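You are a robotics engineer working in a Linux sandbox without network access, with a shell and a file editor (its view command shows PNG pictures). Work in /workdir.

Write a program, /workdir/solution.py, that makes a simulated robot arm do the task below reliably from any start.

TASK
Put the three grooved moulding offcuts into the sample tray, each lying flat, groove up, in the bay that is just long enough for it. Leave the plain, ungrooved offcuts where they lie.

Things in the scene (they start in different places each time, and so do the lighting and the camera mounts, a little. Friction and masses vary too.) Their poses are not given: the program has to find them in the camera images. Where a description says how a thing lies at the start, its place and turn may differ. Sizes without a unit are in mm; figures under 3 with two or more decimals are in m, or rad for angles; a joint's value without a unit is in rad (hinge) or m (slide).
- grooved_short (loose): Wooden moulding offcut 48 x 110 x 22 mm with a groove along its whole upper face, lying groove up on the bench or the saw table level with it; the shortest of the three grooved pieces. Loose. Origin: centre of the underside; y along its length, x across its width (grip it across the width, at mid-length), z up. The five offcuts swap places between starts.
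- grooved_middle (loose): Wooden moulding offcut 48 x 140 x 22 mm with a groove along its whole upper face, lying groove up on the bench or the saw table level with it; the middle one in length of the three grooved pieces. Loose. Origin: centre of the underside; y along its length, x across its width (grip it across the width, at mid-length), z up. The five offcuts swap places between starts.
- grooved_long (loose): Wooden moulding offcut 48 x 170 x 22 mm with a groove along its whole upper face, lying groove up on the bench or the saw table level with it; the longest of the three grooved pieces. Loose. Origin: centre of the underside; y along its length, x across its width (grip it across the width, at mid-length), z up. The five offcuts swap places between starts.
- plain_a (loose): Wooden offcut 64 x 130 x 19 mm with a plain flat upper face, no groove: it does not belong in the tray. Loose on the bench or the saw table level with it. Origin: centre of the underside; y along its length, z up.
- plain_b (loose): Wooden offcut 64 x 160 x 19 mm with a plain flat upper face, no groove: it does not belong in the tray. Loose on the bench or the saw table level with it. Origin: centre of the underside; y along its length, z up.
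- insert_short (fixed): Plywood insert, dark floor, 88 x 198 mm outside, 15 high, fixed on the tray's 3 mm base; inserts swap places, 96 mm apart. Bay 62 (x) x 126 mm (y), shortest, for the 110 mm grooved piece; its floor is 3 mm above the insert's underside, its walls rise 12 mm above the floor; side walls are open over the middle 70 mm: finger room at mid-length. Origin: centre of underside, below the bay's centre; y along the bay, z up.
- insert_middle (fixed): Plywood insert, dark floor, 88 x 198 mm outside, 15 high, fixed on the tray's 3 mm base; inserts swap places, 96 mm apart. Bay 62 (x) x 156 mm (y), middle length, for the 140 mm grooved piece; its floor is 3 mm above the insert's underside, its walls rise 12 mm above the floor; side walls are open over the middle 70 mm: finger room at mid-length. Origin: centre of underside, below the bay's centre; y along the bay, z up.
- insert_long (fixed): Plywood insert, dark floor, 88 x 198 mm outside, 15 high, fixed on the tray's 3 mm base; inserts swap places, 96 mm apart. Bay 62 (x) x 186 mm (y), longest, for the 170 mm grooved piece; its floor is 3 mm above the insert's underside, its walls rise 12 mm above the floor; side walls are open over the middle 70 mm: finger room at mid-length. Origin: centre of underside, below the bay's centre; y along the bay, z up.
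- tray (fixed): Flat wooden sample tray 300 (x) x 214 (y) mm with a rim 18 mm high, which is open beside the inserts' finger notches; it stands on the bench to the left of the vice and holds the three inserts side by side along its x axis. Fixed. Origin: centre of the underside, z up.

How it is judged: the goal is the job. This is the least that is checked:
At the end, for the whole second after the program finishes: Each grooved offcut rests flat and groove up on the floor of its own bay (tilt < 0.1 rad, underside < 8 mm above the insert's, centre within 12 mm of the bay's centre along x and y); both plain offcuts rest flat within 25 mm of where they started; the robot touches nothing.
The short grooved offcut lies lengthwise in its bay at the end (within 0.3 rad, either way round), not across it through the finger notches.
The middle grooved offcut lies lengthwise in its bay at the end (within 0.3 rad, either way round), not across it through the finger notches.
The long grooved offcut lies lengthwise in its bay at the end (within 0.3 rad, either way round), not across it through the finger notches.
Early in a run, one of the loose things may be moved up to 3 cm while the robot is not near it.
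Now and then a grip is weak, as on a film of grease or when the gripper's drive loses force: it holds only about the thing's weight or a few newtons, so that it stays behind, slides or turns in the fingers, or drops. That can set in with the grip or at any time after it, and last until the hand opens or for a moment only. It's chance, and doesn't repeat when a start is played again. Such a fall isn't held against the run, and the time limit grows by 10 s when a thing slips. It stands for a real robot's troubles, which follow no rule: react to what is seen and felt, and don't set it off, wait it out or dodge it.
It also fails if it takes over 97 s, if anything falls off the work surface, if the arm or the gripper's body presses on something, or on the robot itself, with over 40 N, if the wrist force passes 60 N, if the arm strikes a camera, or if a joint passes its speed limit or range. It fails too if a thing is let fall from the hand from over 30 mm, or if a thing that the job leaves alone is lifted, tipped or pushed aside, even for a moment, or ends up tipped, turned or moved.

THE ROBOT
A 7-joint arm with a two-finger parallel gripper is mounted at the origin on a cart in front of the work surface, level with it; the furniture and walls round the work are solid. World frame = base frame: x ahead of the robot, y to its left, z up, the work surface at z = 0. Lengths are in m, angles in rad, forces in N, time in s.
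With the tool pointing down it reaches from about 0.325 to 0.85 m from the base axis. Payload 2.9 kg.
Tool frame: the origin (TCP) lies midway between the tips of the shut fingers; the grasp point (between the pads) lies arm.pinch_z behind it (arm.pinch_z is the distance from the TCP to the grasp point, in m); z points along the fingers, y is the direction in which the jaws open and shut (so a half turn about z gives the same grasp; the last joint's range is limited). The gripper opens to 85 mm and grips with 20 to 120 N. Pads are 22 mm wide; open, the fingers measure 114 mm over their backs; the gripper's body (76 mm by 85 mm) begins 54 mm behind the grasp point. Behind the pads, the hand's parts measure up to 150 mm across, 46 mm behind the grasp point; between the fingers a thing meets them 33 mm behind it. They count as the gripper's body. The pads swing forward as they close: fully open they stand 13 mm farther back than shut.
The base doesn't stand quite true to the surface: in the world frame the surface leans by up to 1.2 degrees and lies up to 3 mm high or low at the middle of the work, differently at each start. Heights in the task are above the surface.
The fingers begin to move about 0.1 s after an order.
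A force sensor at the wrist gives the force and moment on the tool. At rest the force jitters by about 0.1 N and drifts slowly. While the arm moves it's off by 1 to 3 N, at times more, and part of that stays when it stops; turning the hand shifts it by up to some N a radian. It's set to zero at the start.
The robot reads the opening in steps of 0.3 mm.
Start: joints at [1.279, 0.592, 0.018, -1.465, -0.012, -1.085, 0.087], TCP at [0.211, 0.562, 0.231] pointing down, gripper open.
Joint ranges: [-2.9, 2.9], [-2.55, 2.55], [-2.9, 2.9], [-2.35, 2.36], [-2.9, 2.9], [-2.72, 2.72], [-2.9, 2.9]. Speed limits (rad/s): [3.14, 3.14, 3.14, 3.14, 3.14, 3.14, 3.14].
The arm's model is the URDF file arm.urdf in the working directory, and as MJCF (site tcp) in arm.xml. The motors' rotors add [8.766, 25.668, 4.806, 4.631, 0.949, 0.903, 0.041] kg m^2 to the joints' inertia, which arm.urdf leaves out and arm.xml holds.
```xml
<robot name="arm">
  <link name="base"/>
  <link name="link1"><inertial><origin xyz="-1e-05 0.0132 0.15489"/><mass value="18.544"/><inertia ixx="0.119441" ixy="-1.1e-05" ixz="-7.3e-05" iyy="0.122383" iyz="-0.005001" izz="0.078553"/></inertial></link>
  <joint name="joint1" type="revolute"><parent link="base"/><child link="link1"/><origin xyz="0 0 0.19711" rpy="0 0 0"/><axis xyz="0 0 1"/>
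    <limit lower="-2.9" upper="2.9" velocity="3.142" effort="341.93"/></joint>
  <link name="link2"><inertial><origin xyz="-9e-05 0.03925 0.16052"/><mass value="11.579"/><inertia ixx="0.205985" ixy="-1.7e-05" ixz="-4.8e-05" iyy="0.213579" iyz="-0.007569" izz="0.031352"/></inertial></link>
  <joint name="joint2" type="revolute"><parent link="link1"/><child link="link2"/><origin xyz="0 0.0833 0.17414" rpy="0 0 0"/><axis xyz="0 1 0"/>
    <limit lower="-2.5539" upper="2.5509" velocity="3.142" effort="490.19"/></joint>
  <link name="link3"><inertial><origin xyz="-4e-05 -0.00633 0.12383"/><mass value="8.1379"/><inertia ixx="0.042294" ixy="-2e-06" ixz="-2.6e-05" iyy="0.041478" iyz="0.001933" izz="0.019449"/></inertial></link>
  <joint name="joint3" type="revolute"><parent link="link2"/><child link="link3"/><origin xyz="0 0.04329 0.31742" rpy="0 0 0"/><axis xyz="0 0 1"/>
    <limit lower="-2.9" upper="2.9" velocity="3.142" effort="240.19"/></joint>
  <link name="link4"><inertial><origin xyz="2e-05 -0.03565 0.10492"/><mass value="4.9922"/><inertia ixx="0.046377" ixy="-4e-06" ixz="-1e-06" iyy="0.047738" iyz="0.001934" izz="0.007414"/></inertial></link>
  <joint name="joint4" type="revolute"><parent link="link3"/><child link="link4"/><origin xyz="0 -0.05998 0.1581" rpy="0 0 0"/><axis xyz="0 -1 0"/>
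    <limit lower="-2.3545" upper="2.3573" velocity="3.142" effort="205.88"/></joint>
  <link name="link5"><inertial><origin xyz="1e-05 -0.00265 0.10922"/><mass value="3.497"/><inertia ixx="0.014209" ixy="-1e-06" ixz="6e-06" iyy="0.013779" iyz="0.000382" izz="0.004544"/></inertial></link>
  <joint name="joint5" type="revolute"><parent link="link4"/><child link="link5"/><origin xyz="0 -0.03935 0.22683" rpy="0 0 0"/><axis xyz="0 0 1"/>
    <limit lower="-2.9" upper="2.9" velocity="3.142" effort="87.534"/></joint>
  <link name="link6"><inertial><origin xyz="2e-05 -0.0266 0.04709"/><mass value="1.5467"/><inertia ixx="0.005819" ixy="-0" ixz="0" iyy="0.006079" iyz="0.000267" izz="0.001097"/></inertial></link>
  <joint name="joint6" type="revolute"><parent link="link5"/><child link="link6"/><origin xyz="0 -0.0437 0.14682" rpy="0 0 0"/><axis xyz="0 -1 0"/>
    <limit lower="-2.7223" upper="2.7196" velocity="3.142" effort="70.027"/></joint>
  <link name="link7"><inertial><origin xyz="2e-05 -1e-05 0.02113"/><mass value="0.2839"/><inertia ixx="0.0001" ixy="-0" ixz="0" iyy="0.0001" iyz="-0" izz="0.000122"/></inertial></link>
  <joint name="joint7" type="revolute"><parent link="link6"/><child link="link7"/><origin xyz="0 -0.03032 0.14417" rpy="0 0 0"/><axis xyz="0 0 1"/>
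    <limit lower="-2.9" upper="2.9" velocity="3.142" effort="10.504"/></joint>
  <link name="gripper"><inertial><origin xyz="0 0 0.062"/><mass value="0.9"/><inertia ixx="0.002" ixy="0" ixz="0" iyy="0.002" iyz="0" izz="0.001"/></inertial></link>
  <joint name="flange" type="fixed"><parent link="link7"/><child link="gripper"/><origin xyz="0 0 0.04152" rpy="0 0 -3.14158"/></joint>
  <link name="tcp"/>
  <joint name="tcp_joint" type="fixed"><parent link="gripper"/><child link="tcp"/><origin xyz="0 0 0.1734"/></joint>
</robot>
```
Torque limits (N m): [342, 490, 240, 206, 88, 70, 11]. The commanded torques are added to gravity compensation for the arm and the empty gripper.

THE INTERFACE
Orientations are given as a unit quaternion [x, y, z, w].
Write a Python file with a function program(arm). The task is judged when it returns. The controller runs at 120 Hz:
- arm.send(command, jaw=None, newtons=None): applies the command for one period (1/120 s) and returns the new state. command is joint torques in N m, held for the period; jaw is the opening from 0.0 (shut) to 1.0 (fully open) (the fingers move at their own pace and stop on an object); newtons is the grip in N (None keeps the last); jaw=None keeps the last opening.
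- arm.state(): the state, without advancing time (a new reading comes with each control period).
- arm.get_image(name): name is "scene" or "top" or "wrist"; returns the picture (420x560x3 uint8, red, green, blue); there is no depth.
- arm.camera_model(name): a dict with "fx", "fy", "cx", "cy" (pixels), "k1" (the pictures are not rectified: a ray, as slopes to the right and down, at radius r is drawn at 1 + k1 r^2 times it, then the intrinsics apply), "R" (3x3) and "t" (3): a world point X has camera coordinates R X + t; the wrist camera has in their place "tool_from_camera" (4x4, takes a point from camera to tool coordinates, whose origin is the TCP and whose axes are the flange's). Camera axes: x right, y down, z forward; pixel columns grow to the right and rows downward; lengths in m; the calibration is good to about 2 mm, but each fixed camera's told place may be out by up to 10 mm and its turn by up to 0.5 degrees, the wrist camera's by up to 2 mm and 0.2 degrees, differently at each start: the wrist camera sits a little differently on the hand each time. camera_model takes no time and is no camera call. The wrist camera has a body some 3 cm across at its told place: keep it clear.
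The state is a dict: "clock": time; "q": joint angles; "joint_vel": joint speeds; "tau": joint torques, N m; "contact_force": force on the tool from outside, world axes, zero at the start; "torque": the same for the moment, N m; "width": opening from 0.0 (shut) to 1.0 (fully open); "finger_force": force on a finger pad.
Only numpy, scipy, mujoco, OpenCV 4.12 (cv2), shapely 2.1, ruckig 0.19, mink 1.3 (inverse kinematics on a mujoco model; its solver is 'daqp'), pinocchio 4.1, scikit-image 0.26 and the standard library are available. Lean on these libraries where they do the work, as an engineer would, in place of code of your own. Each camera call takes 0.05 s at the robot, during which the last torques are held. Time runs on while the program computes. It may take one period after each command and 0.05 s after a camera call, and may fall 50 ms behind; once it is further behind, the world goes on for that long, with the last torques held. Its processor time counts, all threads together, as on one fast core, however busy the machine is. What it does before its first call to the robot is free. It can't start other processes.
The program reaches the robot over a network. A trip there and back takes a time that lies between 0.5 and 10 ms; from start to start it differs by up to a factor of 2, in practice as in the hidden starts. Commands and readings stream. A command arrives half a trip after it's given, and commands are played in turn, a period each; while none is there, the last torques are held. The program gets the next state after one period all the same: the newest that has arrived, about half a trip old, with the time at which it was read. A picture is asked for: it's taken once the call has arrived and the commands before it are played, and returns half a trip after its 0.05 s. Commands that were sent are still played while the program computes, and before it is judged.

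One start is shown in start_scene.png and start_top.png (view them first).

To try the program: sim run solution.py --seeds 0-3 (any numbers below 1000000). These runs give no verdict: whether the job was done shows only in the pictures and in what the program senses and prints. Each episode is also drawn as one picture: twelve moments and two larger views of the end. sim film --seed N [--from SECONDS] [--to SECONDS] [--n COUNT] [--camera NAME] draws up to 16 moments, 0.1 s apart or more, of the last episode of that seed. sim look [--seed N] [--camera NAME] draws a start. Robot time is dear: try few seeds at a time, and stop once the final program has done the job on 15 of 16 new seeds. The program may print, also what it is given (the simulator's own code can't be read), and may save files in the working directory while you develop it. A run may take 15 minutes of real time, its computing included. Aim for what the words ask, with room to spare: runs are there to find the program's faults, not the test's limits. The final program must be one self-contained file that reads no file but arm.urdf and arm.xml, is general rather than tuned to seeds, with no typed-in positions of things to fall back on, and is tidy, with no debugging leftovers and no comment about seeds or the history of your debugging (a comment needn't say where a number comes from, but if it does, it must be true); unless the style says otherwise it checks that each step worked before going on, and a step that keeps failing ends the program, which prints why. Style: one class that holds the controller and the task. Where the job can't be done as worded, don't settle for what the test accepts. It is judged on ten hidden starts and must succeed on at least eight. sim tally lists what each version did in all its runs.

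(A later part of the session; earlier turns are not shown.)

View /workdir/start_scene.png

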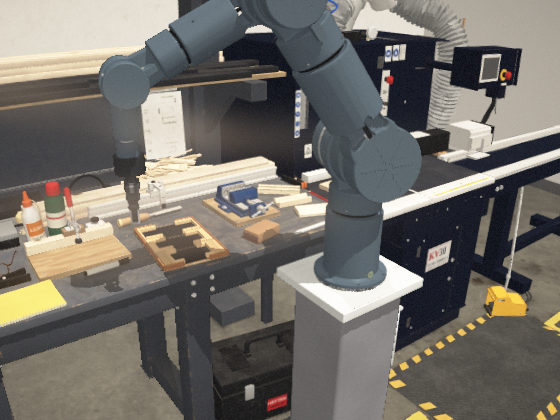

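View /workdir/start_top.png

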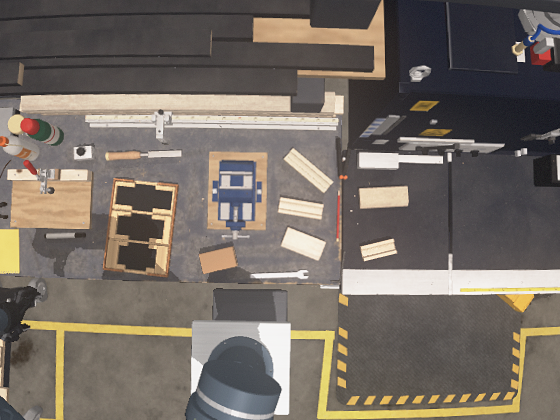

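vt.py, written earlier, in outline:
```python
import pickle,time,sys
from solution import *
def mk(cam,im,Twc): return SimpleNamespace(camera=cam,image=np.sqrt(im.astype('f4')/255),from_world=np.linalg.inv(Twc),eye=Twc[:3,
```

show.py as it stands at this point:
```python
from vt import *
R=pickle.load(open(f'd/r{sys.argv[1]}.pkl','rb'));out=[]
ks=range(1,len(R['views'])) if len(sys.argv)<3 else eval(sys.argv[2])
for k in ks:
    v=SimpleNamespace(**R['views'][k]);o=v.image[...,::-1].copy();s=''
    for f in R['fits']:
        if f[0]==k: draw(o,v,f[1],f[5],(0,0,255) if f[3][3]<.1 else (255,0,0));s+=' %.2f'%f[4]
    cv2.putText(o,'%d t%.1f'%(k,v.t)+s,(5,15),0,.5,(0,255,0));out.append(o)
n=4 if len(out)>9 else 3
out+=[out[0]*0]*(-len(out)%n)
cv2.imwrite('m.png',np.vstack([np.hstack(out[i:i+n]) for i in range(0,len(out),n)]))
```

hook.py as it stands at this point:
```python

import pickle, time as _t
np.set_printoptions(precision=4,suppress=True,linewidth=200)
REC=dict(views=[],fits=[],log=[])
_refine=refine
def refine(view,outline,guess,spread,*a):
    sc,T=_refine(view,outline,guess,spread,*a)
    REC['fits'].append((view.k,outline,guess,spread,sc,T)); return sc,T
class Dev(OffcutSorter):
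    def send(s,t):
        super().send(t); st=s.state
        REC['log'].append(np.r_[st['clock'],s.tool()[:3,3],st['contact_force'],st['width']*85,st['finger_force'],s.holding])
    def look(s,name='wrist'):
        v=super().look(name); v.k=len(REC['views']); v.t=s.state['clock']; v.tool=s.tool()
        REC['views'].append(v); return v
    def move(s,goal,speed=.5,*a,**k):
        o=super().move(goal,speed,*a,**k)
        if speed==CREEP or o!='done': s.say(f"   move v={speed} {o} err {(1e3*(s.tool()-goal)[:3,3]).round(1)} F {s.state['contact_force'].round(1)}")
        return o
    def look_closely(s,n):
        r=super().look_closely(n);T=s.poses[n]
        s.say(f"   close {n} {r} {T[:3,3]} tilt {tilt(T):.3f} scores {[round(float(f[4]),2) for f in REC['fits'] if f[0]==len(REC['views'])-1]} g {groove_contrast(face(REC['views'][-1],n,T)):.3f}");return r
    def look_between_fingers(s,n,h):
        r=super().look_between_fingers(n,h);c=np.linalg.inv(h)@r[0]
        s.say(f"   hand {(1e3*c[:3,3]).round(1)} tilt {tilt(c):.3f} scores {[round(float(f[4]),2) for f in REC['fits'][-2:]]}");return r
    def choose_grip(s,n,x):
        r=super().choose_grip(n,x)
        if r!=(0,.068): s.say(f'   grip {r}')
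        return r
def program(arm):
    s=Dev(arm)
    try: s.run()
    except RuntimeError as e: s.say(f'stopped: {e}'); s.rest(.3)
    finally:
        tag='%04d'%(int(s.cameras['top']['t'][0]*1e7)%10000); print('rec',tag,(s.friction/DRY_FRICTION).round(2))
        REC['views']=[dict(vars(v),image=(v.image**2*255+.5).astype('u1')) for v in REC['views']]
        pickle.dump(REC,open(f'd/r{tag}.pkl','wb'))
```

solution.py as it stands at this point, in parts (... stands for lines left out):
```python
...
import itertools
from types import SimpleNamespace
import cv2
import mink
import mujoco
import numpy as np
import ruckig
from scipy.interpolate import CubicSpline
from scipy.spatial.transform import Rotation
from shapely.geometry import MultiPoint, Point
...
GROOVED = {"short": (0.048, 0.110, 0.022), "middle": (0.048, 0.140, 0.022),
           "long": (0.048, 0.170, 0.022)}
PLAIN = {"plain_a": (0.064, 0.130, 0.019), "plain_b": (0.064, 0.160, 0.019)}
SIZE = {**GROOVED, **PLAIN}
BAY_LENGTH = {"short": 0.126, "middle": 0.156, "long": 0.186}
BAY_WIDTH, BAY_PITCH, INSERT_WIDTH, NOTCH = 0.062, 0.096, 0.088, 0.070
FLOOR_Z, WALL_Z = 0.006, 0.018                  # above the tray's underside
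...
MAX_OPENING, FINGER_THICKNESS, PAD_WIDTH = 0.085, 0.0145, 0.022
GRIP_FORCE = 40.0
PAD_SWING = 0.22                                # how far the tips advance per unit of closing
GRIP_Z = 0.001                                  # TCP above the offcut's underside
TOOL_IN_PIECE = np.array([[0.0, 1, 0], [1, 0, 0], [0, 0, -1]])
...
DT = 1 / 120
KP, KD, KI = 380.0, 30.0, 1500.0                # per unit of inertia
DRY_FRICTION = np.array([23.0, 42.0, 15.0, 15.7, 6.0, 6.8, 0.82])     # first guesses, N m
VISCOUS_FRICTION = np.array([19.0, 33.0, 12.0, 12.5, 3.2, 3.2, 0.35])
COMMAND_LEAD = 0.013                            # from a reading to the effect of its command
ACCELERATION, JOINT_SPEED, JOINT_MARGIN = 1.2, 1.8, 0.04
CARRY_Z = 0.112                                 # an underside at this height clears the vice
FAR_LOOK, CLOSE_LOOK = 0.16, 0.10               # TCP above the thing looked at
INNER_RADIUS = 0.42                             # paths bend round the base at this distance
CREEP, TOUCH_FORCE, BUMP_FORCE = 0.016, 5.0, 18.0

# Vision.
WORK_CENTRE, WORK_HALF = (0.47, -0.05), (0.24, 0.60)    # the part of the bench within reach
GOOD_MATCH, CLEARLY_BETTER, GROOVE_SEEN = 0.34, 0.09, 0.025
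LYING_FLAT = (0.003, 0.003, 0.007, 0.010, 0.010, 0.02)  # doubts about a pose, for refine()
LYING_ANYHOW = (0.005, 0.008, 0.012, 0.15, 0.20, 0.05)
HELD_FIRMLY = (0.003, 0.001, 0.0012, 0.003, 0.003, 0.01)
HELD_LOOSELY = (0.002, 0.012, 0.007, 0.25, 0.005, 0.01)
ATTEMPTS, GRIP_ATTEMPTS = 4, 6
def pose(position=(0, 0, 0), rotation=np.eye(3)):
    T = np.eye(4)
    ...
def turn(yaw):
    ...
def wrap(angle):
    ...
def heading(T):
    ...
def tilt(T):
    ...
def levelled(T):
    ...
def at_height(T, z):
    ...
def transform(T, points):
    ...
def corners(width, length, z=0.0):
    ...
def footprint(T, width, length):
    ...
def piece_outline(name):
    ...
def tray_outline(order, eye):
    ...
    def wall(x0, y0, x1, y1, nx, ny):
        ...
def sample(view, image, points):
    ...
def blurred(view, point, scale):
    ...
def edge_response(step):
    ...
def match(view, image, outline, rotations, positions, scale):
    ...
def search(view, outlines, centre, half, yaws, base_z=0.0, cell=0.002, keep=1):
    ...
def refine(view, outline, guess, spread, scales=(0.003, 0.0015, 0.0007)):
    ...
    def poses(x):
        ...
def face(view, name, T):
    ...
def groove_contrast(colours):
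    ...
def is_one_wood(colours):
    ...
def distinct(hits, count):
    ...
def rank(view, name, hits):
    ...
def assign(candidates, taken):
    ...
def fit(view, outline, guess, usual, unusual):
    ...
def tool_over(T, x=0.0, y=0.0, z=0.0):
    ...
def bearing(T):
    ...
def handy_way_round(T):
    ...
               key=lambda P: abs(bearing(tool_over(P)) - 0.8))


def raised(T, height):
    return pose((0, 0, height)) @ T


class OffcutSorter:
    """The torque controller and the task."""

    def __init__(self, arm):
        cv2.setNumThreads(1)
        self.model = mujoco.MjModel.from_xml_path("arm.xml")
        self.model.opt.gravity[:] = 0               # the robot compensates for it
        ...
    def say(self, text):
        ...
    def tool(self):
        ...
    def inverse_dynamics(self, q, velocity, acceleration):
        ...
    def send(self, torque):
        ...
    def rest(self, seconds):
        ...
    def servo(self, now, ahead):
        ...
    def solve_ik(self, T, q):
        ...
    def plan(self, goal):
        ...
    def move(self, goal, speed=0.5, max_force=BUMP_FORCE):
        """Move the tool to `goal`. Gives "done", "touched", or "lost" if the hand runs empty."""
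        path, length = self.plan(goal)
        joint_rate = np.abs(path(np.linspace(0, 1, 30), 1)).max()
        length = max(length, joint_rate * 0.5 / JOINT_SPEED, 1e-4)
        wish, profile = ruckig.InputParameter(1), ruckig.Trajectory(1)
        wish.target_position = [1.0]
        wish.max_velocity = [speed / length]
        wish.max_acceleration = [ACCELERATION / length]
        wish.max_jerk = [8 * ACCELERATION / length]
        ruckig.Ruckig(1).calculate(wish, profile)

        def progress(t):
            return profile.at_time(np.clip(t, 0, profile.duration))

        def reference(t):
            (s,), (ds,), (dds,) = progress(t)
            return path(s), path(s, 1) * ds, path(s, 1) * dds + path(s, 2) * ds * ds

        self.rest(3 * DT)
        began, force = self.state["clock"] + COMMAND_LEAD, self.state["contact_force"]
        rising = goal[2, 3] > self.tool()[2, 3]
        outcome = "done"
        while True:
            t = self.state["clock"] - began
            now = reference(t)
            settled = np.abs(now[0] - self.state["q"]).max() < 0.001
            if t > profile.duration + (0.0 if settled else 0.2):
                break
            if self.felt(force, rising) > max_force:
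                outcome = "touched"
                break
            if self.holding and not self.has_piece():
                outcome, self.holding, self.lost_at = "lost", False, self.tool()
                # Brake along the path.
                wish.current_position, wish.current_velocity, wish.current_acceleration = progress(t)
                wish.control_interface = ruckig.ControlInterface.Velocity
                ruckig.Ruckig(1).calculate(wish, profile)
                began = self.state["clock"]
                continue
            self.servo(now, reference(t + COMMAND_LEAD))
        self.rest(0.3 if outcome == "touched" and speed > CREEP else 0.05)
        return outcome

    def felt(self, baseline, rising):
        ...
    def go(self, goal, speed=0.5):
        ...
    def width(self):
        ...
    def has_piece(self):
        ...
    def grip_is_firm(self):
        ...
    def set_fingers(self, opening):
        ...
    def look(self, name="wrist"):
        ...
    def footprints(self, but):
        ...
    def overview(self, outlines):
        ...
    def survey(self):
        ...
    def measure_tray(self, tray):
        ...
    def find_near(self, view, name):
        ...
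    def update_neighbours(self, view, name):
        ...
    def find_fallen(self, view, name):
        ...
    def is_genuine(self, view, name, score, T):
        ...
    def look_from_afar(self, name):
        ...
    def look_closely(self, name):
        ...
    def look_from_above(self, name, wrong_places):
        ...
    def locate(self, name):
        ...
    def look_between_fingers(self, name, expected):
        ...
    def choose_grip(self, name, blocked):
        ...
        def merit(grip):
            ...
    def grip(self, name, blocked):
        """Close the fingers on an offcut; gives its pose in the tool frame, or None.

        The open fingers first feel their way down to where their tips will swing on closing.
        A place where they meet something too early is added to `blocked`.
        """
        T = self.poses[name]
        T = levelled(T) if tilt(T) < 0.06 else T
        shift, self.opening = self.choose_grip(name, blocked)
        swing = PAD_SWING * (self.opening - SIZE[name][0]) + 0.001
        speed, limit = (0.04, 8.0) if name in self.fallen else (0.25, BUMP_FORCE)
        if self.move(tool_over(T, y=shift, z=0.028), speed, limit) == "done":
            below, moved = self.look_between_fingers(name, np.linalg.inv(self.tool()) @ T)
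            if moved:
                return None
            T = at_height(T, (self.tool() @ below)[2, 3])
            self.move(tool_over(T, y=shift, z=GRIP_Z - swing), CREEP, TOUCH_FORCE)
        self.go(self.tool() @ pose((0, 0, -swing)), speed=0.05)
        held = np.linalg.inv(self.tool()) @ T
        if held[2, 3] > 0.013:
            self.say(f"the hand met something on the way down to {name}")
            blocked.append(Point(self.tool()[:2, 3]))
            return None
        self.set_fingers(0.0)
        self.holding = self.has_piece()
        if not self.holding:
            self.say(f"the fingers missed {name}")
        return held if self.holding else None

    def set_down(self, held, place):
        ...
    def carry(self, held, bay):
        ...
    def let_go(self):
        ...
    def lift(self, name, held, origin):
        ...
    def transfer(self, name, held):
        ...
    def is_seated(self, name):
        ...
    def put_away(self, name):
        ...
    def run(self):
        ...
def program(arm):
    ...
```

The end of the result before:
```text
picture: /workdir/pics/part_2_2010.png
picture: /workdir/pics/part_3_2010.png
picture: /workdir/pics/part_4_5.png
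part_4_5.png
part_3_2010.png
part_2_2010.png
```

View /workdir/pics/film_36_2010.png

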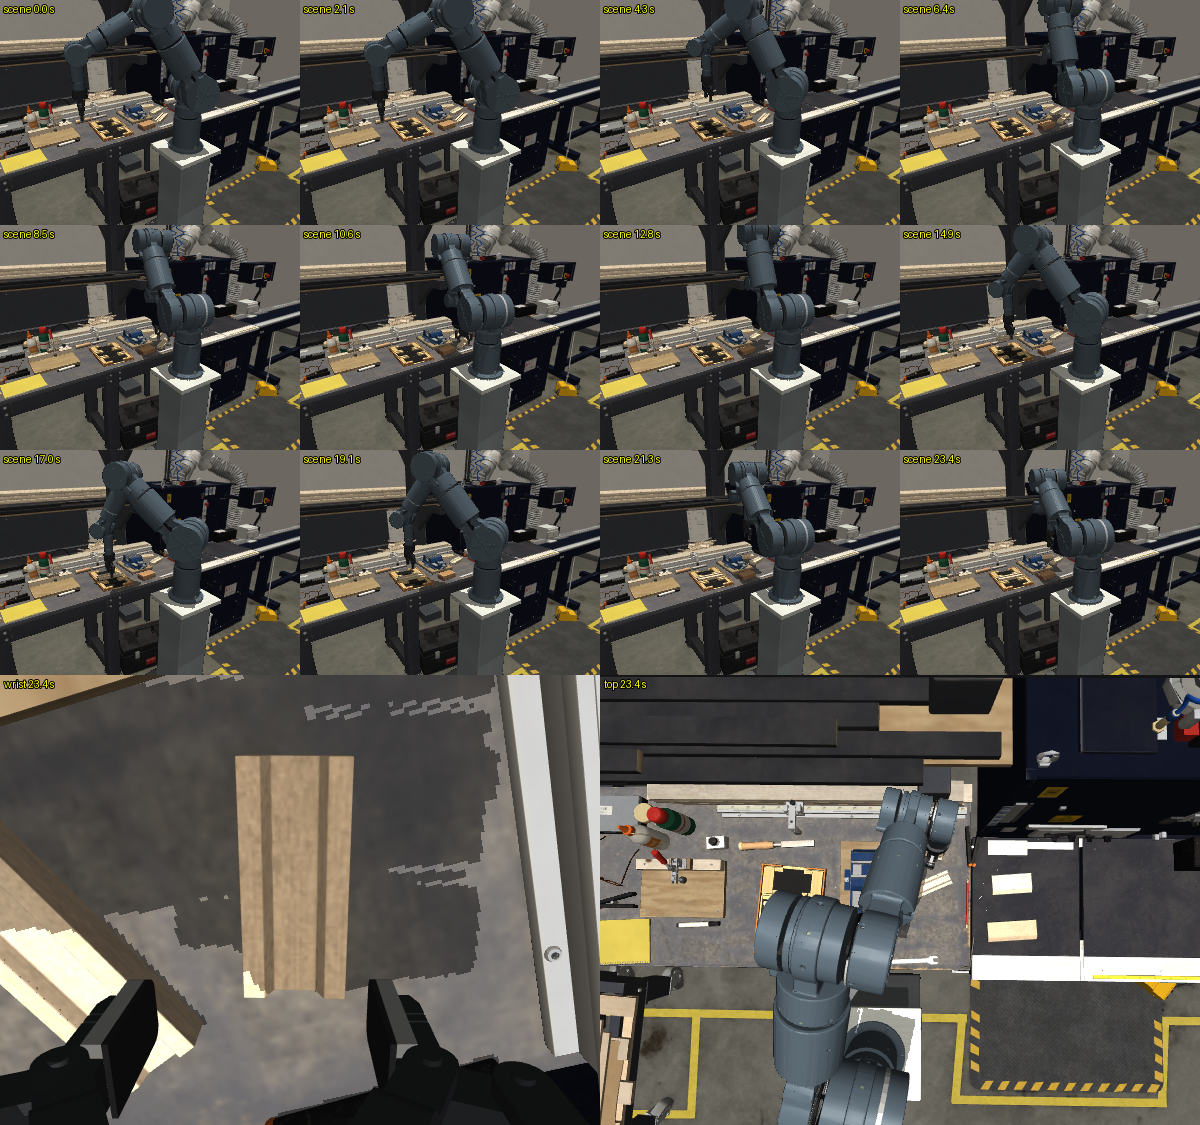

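```bash
cd /workdir; python3 - <<'E'
from vt import *
D=pickle.load(open('d/c1.pkl','rb'));cam=D['cams']['top']
import subprocess
p=subprocess.run('sim look --seed 2010 --camera top'.split(),capture_output=True,text=True).stdout.split()[-1]
v=mk(cam,cv2.imread(p)[...,::-1],np.linalg.inv(pose(cam['t'],cam['R'])))
print(search(v,{'s':piece_outline('short')},(.65,-.18),(.05,.05),np.radians(np.arange(-90,90,4)),cell=.003)['s'][0])
a=cv2.resize(cv2.imread(p)[40:220,230:400],None,fx=4.5,fy=4.5,interpolation=cv2.INTER_CUBIC)
b=cv2.resize(cv2.imread('pics/film_36_2010.png')[675:,600:][43:236,246:428],(765,810),interpolation=cv2.INTER_CUBIC)
cv2.imwrite('m.png',np.hstack([a,b]))
import glob
for f in glob.glob('d/r*.pkl'):
    L=np.array(pickle.load(open(f,'rb'))['log']);k=L[:,1].argmax();print(f,L[k,1:4])
E
```

View /workdir/m.png

View /workdir/pics/part_4_5.png

```text
(0.7048482298851013, array([[ 0.9511,  0.309 ,  0.    ,  0.6481],
       [-0.309 ,  0.9511, -0.    , -0.1762],
       [-0.    ,  0.    ,  1.    ,  0.    ],
       [ 0.    ,  0.    ,  0.    ,  1.    ]]))
d/r1459.pkl [0.5516 0.3523 0.0265]
d/r1114.pkl [ 0.6436 -0.166   0.1605]
d/r9653.pkl [0.5823 0.0975 0.0915]
d/r3884.pkl [ 0.6332 -0.2027  0.0078]
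d/r8802.pkl [ 0.6356 -0.2064  0.018 ]
d/r2966.pkl [ 0.6587 -0.1889  0.0178]
d/r6329.pkl [ 0.6426 -0.1961  0.1605]
d/r9682.pkl [ 0.619  -0.2097  0.1603]
d/r6868.pkl [ 0.649  -0.2086  0.1047]
d/r13.pkl [0.5516 0.3523 0.0265]
d/r1867.pkl [0.5707 0.2752 0.0215]
d/r8952.pkl [0.5701 0.2552 0.0186]
d/r3841.pkl [ 0.6496 -0.1748  0.0162]
d/r0733.pkl [0.5246 0.1463 0.1357]
```

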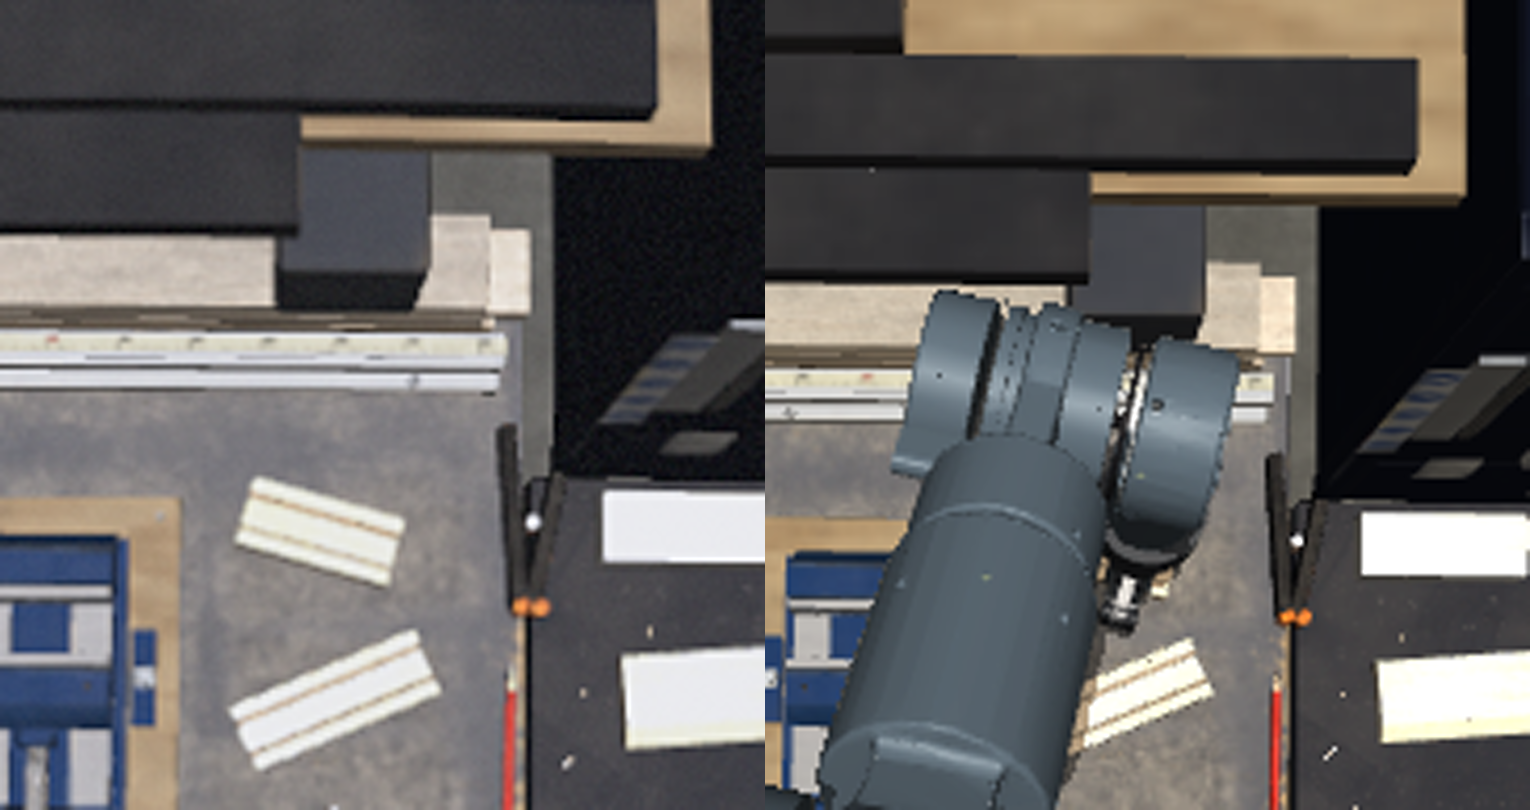

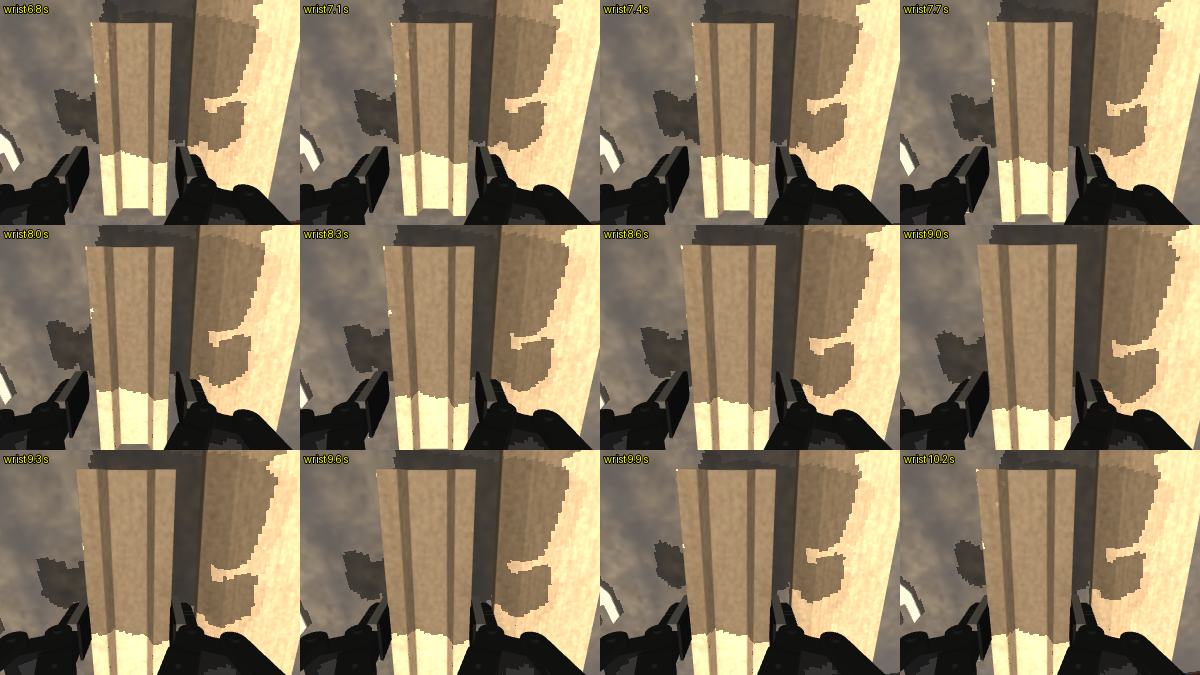

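```bash
cd /workdir; cp solution.py v11.py; python3 - <<'E'
s=open('solution.py').read()
def rep(a,b):
    global s
    assert s.count(a)==1,a
    s=s.replace(a,b)
rep('''CREEP, TOUCH_FORCE''','''WRIST_TO_TCP = 0.359
WRIST_LIMIT = ((-0.40, -0.25, 0.20), (0.58, 0.62, 0.65))    # at these y, the farthest safe x
CREEP, TOUCH_FORCE''')
rep('''class OffcutSorter:''','''def leaning_back(T):
    """A tool pose, tipped about its TCP if the wrist would near the timber rack or the saw."""
    wrist = transform(T, np.array([0, 0, -WRIST_TO_TCP]))
    excess = max(0.0, wrist[0] - np.interp(wrist[1], *WRIST_LIMIT))
    return pose(T[:3, 3], Rotation.from_euler("y", -excess / WRIST_TO_TCP).as_matrix() @ T[:3, :3])


class OffcutSorter:''')
rep("self.plan(goal)","self.plan(leaning_back(goal))")
open('solution.py','w').write(s)
h=open('hook.py').read()
h=h.replace("if r!=(0,.068): s.say(f'   grip {r}')","""if r!=(0,.068):
            s.say(f'   grip {r}')
            for y in(-.06,-.016,0,.016,.06): print(y,min(footprint(s.poses[n]@pose((0,y,0)),.048,.028).distance(o) for o in s.footprints(n)))""")
h=h.replace("F {s.state['contact_force'].round(1)}","F {s.state['contact_force'].round(1)} lean {tilt(s.tool()):.3f}")
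open('hook.py','w').write(h)
E
cat solution.py hook.py > dev.py; sim run dev.py --seeds 2010; sim run dev.py --seeds 5; sim tally | tail -1
```

```text
seed 2010: stopped at 23.31 s: the arm or the gripper's body pressed on something with over 40 N (arm wrist1 on rack_c4) (23.31 s, 3.13 s of it while the program computed)
  peaks (forces smoothed over 0.04 s; joint_speed as a share of its limit): {'wrist_N': 11.86, 'joint_speed': 0.52}
  printed:
      3.6 s  tray at [0.464 0.28  0.003], bays middle, long, short
      6.6 s     close long True [ 0.4015 -0.1361 -0.0066] tilt 0.008 scores [0.73, 0.73, 0.73, 0.18, 0.27] g 0.109
      7.9 s     hand [ 0.   0.  -0.2] tilt 0.000 scores [0.75, 0.75]
     10.1 s     move v=0.016 touched err [-0.1  0.5  0.4] F [1.1 0.  1. ]
     11.7 s     hand [-1.9  0.2 -0.2] tilt 0.001 scores [0.77, 0.78]
     14.7 s     hand [-0.1 -0.1 -0.3] tilt 0.001 scores [0.54, 0.54]
     17.6 s     move v=0.016 touched err [0.2 0.4 9.8] F [-1.  -0.8  1.3]
     19.6 s     close long True [0.4641 0.281  0.0024] tilt 0.002 scores [0.79, 0.79, 0.79] g 0.099
     19.6 s  long lies in its bay, [ 0.2  1.  -6.9] mm off centre
     22.8 s     close short True [ 0.6734 -0.1734 -0.0018] tilt 0.003 scores [0.71, 0.71, 0.71, 0.49, 0.49] g 0.147
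    rec 4013 [1.   1.06 0.98 1.03 1.   1.01 1.02]
seed 2010 drawn, picture: /workdir/pics/film_37_2010.png
1 run
seed 5: ran (60.86 s, 3.73 s of it while the program computed)
  peaks (forces smoothed over 0.04 s; joint_speed as a share of its limit): {'wrist_N': 9.79, 'joint_speed': 0.46}
  printed:
      3.6 s  tray at [0.444 0.305 0.009], bays middle, short, long
      6.6 s     close middle True [ 0.4186 -0.1864 -0.003 ] tilt 0.007 scores [0.75, 0.75, 0.75, 0.71, 0.7] g 0.159
      6.6 s     grip (-0.016, 0.057)
      7.9 s     hand [ 0.1 -0.4  0.4] tilt 0.001 scores [0.66, 0.66]
      9.4 s     move v=0.016 touched err [0.6 0.1 9.3] F [-0.3  0.6  5.8]
     10.8 s     hand [-0.4 -0.6  0.8] tilt 0.001 scores [0.7, 0.7]
     13.7 s     hand [-0.1  0.1 -5.5] tilt 0.003 scores [0.68, 0.73]
     15.9 s     move v=0.016 touched err [ 0.3  0.1 18.7] F [ 0.4 -2.1  3.4]
     17.8 s     close middle True [0.3485 0.3119 0.0119] tilt 0.006 scores [0.82, 0.81, 0.82] g 0.187
     17.8 s  middle lies in its bay, [-0.   0.2 -3.2] mm off centre
     21.0 s     close long True [ 0.3497 -0.3704 -0.0046] tilt 0.028 scores [0.52, 0.51, 0.53] g 0.227
     21.9 s     hand [-0.5  0.7 -1.6] tilt 0.000 scores [0.78, 0.8]
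     24.3 s     move v=0.016 done err [0.  0.2 0.2] F [ 1.  -2.2  0.4]
     25.7 s     hand [-1.5  0.6 -1.7] tilt 0.001 scores [0.82, 0.84]
     28.9 s     hand [-0.1 -0.3 -2.7] tilt 0.002 scores [0.68, 0.68]
     31.6 s     move v=0.016 touched err [ 0.5  0.1 11. ] F [-1.9 -2.3  5.4]
     33.4 s     close long True [0.5409 0.299  0.0141] tilt 0.008 scores [0.76, 0.76, 0.76] g 0.128
     33.4 s  long lies in its bay, [ 0.9 -0.4 -0.5] mm off centre
     36.7 s     close short True [ 0.4839 -0.4531 -0.0066] tilt 0.004 scores [0.85, 0.85, 0.85] g 0.222
     37.7 s     hand [ 0.1 -0.2 -0.4] tilt 0.000 scores [0.83, 0.83]
     39.9 s     move v=0.016 done err [-0.2  0.2  0. ] F [ 1.2 -0.7  0.7]
     41.2 s  short did not come up in a firm grip
     43.1 s     move v=0.016 touched err [ 0.4  0.3 16.6] F [ 2.1 -0.8  7.1]
     46.3 s     close short True [ 0.4837 -0.4516 -0.0067] tilt 0.003 scores [0.85, 0.85, 0.85] g 0.222
     47.4 s     hand [-0.  -0.1 -0.4] tilt 0.001 scores [0.83, 0.83]
     49.7 s     move v=0.016 done err [-0.1  0.3  0. ] F [ 1.  -0.7  0.8]
     51.1 s     hand [-1.5 -0.4 -1.4] tilt 0.001 scores [0.83, 0.83]
     54.9 s     hand [ 0.  -0.  -0.3] tilt 0.000 scores [0.83, 0.83]
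     57.3 s     move v=0.016 touched err [ 0.5  0.2 14.6] F [-1.8 -0.6  4.7]
     59.3 s     close short True [0.4448 0.3061 0.0119] tilt 0.004 scores [0.85, 0.85, 0.85] g 0.160
     59.3 s  short lies in its bay, [ 0.5  0.6 -3. ] mm off centre
    rec 9910 [1.   1.04 0.98 1.01 0.99 1.02 1.01]
seed 5 drawn, picture: /workdir/pics/film_38_5.png
1 run
version 12, dev.py: 2 runs, on seeds 5,2010; peak wrist force 12 N, highest fall 1 mm, largest shift of a thing to be left alone 0 mm
Traceback (most recent call last):
  File "<stdin>", line 6, in <module>
  File "<stdin>", line 4, in rep
AssertionError: CREEP, TOUCH_FORCE
```

```bash
cd /workdir; python3 - <<'E' && cat solution.py hook.py > dev.py && sim run dev.py --seeds 2010
s=open('solution.py').read()
def rep(a,b):
    global s
    assert s.count(a)==1,a
    s=s.replace(a,b)
rep('''CREEP, TOUCH_FORCE, BUMP''','''WRIST_TO_TCP = 0.359
WRIST_LIMIT = ((-0.40, -0.25, 0.20), (0.58, 0.625, 0.65))   # at these y, the farthest safe x
CREEP, TOUCH_FORCE, BUMP''')
rep('''class OffcutSorter:''','''def leaning_back(T):
    """A tool pose, tipped about its TCP if the wrist would near the timber rack or the saw."""
    wrist = transform(T, np.array([0, 0, -WRIST_TO_TCP]))
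    excess = max(0.0, wrist[0] - np.interp(wrist[1], *WRIST_LIMIT))
    return pose(T[:3, 3], Rotation.from_euler("y", -excess / WRIST_TO_TCP).as_matrix() @ T[:3, :3])


class OffcutSorter:''')
rep("self.plan(goal)","self.plan(leaning_back(goal))")
open('solution.py','w').write(s)
h=open('hook.py').read()
h=h.replace("F {s.state['contact_force'].round(1)}","F {s.state['contact_force'].round(1)} lean {tilt(s.tool()):.3f}")
open('hook.py','w').write(h)
from vt import *
R=pickle.load(open('d/r9910.pkl','rb'));F=[f for f in R['fits'] if f[0]==3]
for y in(-.058,-.016,0,.016,.058): print(y,footprint(F[0][5]@pose((0,y,0)),.048,.028).distance(footprint(F[3][5],.064,.16)))
print(F[3][5][:3,3],tilt(F[3][5]))
E
python3 show.py 9910 "[3,4,5]"; cp m.png a.png; python3 show.py 4013 "range(8,14)"; python3 -c "
import cv2,numpy as np
cv2.imwrite('m.png',np.vstack([cv2.imread(f) for f in('a.png','m.png')]))"
```

View /workdir/m.png

```text
-0.058 0.016223899373359676
-0.016 0.016155449326574638
0 0.016129373118275562
0.016 0.016103296909976486
0.058 0.016034846863191447
[ 0.491  -0.1902 -0.0051] 0.06744744330689421
seed 2010: ran (50.36 s, 3.81 s of it while the program computed)
  peaks (forces smoothed over 0.04 s; joint_speed as a share of its limit): {'wrist_N': 10.38, 'joint_speed': 0.52}
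  printed:
      3.8 s  tray at [0.463 0.28  0.003], bays middle, long, short
      6.7 s     close long True [ 0.4018 -0.136  -0.0063] tilt 0.019 scores [0.73, 0.73, 0.73, 0.27, 0.27] g 0.113
      8.1 s     hand [ 0.3 -0.1 -0.3] tilt 0.000 scores [0.75, 0.75]
     10.3 s     move v=0.016 touched err [-0.1  0.5  0.3] F [ 1.5 -0.2  0.6] lean 0.000
     11.9 s     hand [-1.9 -0.2 -0.3] tilt 0.002 scores [0.77, 0.78]
     14.8 s     hand [-0.4 -0.2 -1. ] tilt 0.003 scores [0.53, 0.54]
     17.8 s     move v=0.016 touched err [0.2 0.5 9.6] F [-1.1  0.2  2. ] lean 0.002
     19.7 s     close long True [0.4641 0.2812 0.0019] tilt 0.001 scores [0.8, 0.8, 0.8] g 0.097
     19.7 s  long lies in its bay, [ 0.5  1.3 -6.9] mm off centre
     22.6 s     close short True [ 0.6736 -0.1731 -0.0016] tilt 0.005 scores [0.74, 0.74, 0.74, 0.41, 0.41] g 0.141
     23.8 s     hand [ 0.2 -0.7 -0.2] tilt 0.000 scores [0.74, 0.74]
     25.9 s     move v=0.016 touched err [-0.  -0.4  1.8] F [-1.5  0.5  3.3] lean 0.123
     27.5 s     hand [-3.6 -0.5 -1. ] tilt 0.000 scores [0.75, 0.75]
     30.1 s     hand [-1.1  0.8  5.1] tilt 0.002 scores [0.68, 0.72]
     32.3 s     move v=0.016 touched err [ 0.2  1.2 18.6] F [-1.  -0.1  3. ] lean 0.123
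     34.1 s     close short True [0.5604 0.2733 0.005 ] tilt 0.004 scores [0.8, 0.8, 0.8] g 0.140
     34.1 s  short lies in its bay, [ 1.2  1.  -3.9] mm off centre
     36.8 s     close middle True [ 0.5552 -0.1857 -0.0024] tilt 0.001 scores [0.72, 0.72, 0.72] g 0.144
     37.7 s     hand [-0.  -0.3 -0.6] tilt 0.000 scores [0.74, 0.74]
     40.1 s     move v=0.016 done err [ 0.  -0.2  0.2] F [-0.3 -0.8  0.1] lean 0.000
     41.4 s     hand [-1.8 -0.1 -1. ] tilt 0.001 scores [0.74, 0.75]
     44.1 s     hand [-0.  -0.1 -0.1] tilt 0.000 scores [0.71, 0.71]
     46.9 s     move v=0.016 touched err [ 0.5  0.1 11.4] F [-1.2 -0.4  3.4] lean 0.001
     48.9 s     close middle True [0.3683 0.2882 0.0036] tilt 0.004 scores [0.77, 0.77, 0.77] g 0.143
     48.9 s  middle lies in its bay, [ 0.5  0.8 -5.1] mm off centre
    rec 4013 [1.   1.03 0.98 0.99 0.95 1.02 0.99]
seed 2010 drawn, picture: /workdir/pics/film_39_2010.png
1 run
```

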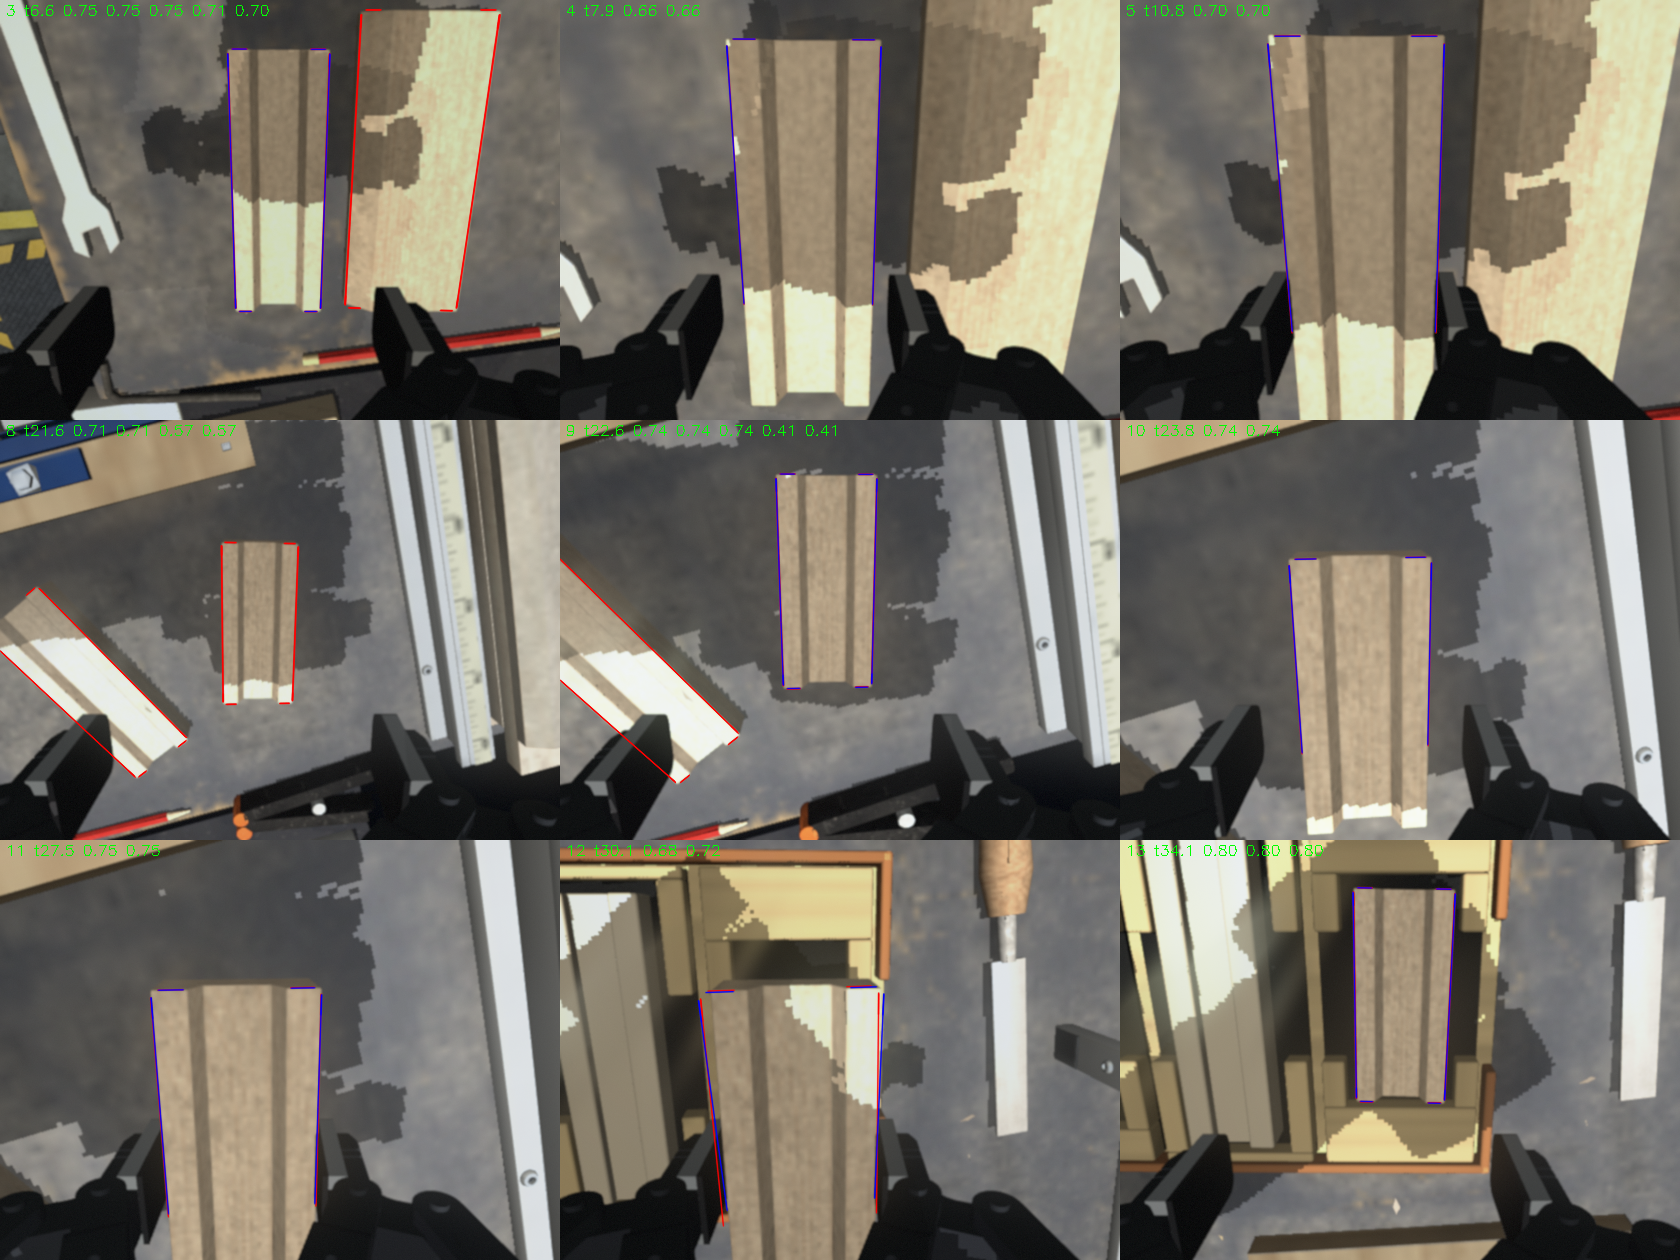

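```bash
cd /workdir; sim run solution.py --seeds 3000-3007 | grep -v "drawn\|tray at"
```

```text
seed 3000: ran (51.06 s, 3.31 s of it while the program computed)
  peaks (forces smoothed over 0.04 s; joint_speed as a share of its limit): {'wrist_N': 9.0, 'joint_speed': 0.4}
  printed:
     18.4 s  short lies in its bay, [0.6 1.1 2. ] mm off centre
     33.2 s  long lies in its bay, [0.6 0.9 0.1] mm off centre
     49.5 s  middle lies in its bay, [0.6 1.8 3.5] mm off centre
seed 3001: ran (50.3 s, 3.41 s of it while the program computed)
  peaks (forces smoothed over 0.04 s; joint_speed as a share of its limit): {'wrist_N': 9.67, 'joint_speed': 0.45}
  printed:
     18.2 s  long lies in its bay, [ 1.1  0.7 -1. ] mm off centre
     33.3 s  middle lies in its bay, [0.9 0.9 1.1] mm off centre
     48.8 s  short lies in its bay, [0.7 0.9 2. ] mm off centre
seed 3002: ran (50.71 s, 4.02 s of it while the program computed)
  peaks (forces smoothed over 0.04 s; joint_speed as a share of its limit): {'wrist_N': 12.11, 'joint_speed': 0.44}
  printed:
     18.2 s  long lies in its bay, [0.1 0.8 0.1] mm off centre
     33.2 s  middle lies in its bay, [0.6 1.3 3. ] mm off centre
     49.2 s  short lies in its bay, [0.4 1.  3.5] mm off centre
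seed 3003: ran (50.88 s, 3.02 s of it while the program computed)
  peaks (forces smoothed over 0.04 s; joint_speed as a share of its limit): {'wrist_N': 10.81, 'joint_speed': 0.46}
  printed:
     17.6 s  middle lies in its bay, [0.  0.3 1.7] mm off centre
     33.1 s  short lies in its bay, [ 0.8 -0.   1.7] mm off centre
     49.4 s  long lies in its bay, [ 1.   0.1 -0.5] mm off centre
seed 3004: ran (50.17 s, 3.41 s of it while the program computed)
  peaks (forces smoothed over 0.04 s; joint_speed as a share of its limit): {'wrist_N': 11.36, 'joint_speed': 0.46}
  printed:
     17.9 s  short lies in its bay, [-0.9 -0.1  2.6] mm off centre
     32.7 s  long lies in its bay, [0.8 0.9 1. ] mm off centre
     48.7 s  middle lies in its bay, [0.5 1.4 2.8] mm off centre
seed 3005: ran (52.02 s, 3.43 s of it while the program computed)
  peaks (forces smoothed over 0.04 s; joint_speed as a share of its limit): {'wrist_N': 9.95, 'joint_speed': 0.47}
  printed:
     18.4 s  middle lies in its bay, [0.8 1.1 1.5] mm off centre
     34.1 s  long lies in its bay, [ 1.2  1.2 -0.1] mm off centre
     50.5 s  short lies in its bay, [0.7 0.5 1.8] mm off centre
seed 3006: ran (17.12 s, 2.02 s of it while the program computed)
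  peaks (forces smoothed over 0.04 s; joint_speed as a share of its limit): {'wrist_N': 7.92, 'joint_speed': 0.44}
  printed:
     15.5 s  stopped: the tool cannot reach [0.347 0.318 0.007]
seed 3007: ran (50.92 s, 3.72 s of it while the program computed)
  peaks (forces smoothed over 0.04 s; joint_speed as a share of its limit): {'wrist_N': 10.29, 'joint_speed': 0.45}
  printed:
     18.6 s  middle lies in its bay, [0.1 0.6 1.3] mm off centre
     33.5 s  short lies in its bay, [0.6 0.6 0.9] mm off centre
     49.4 s  long lies in its bay, [ 0.6  0.9 -0.8] mm off centre
8 run
```

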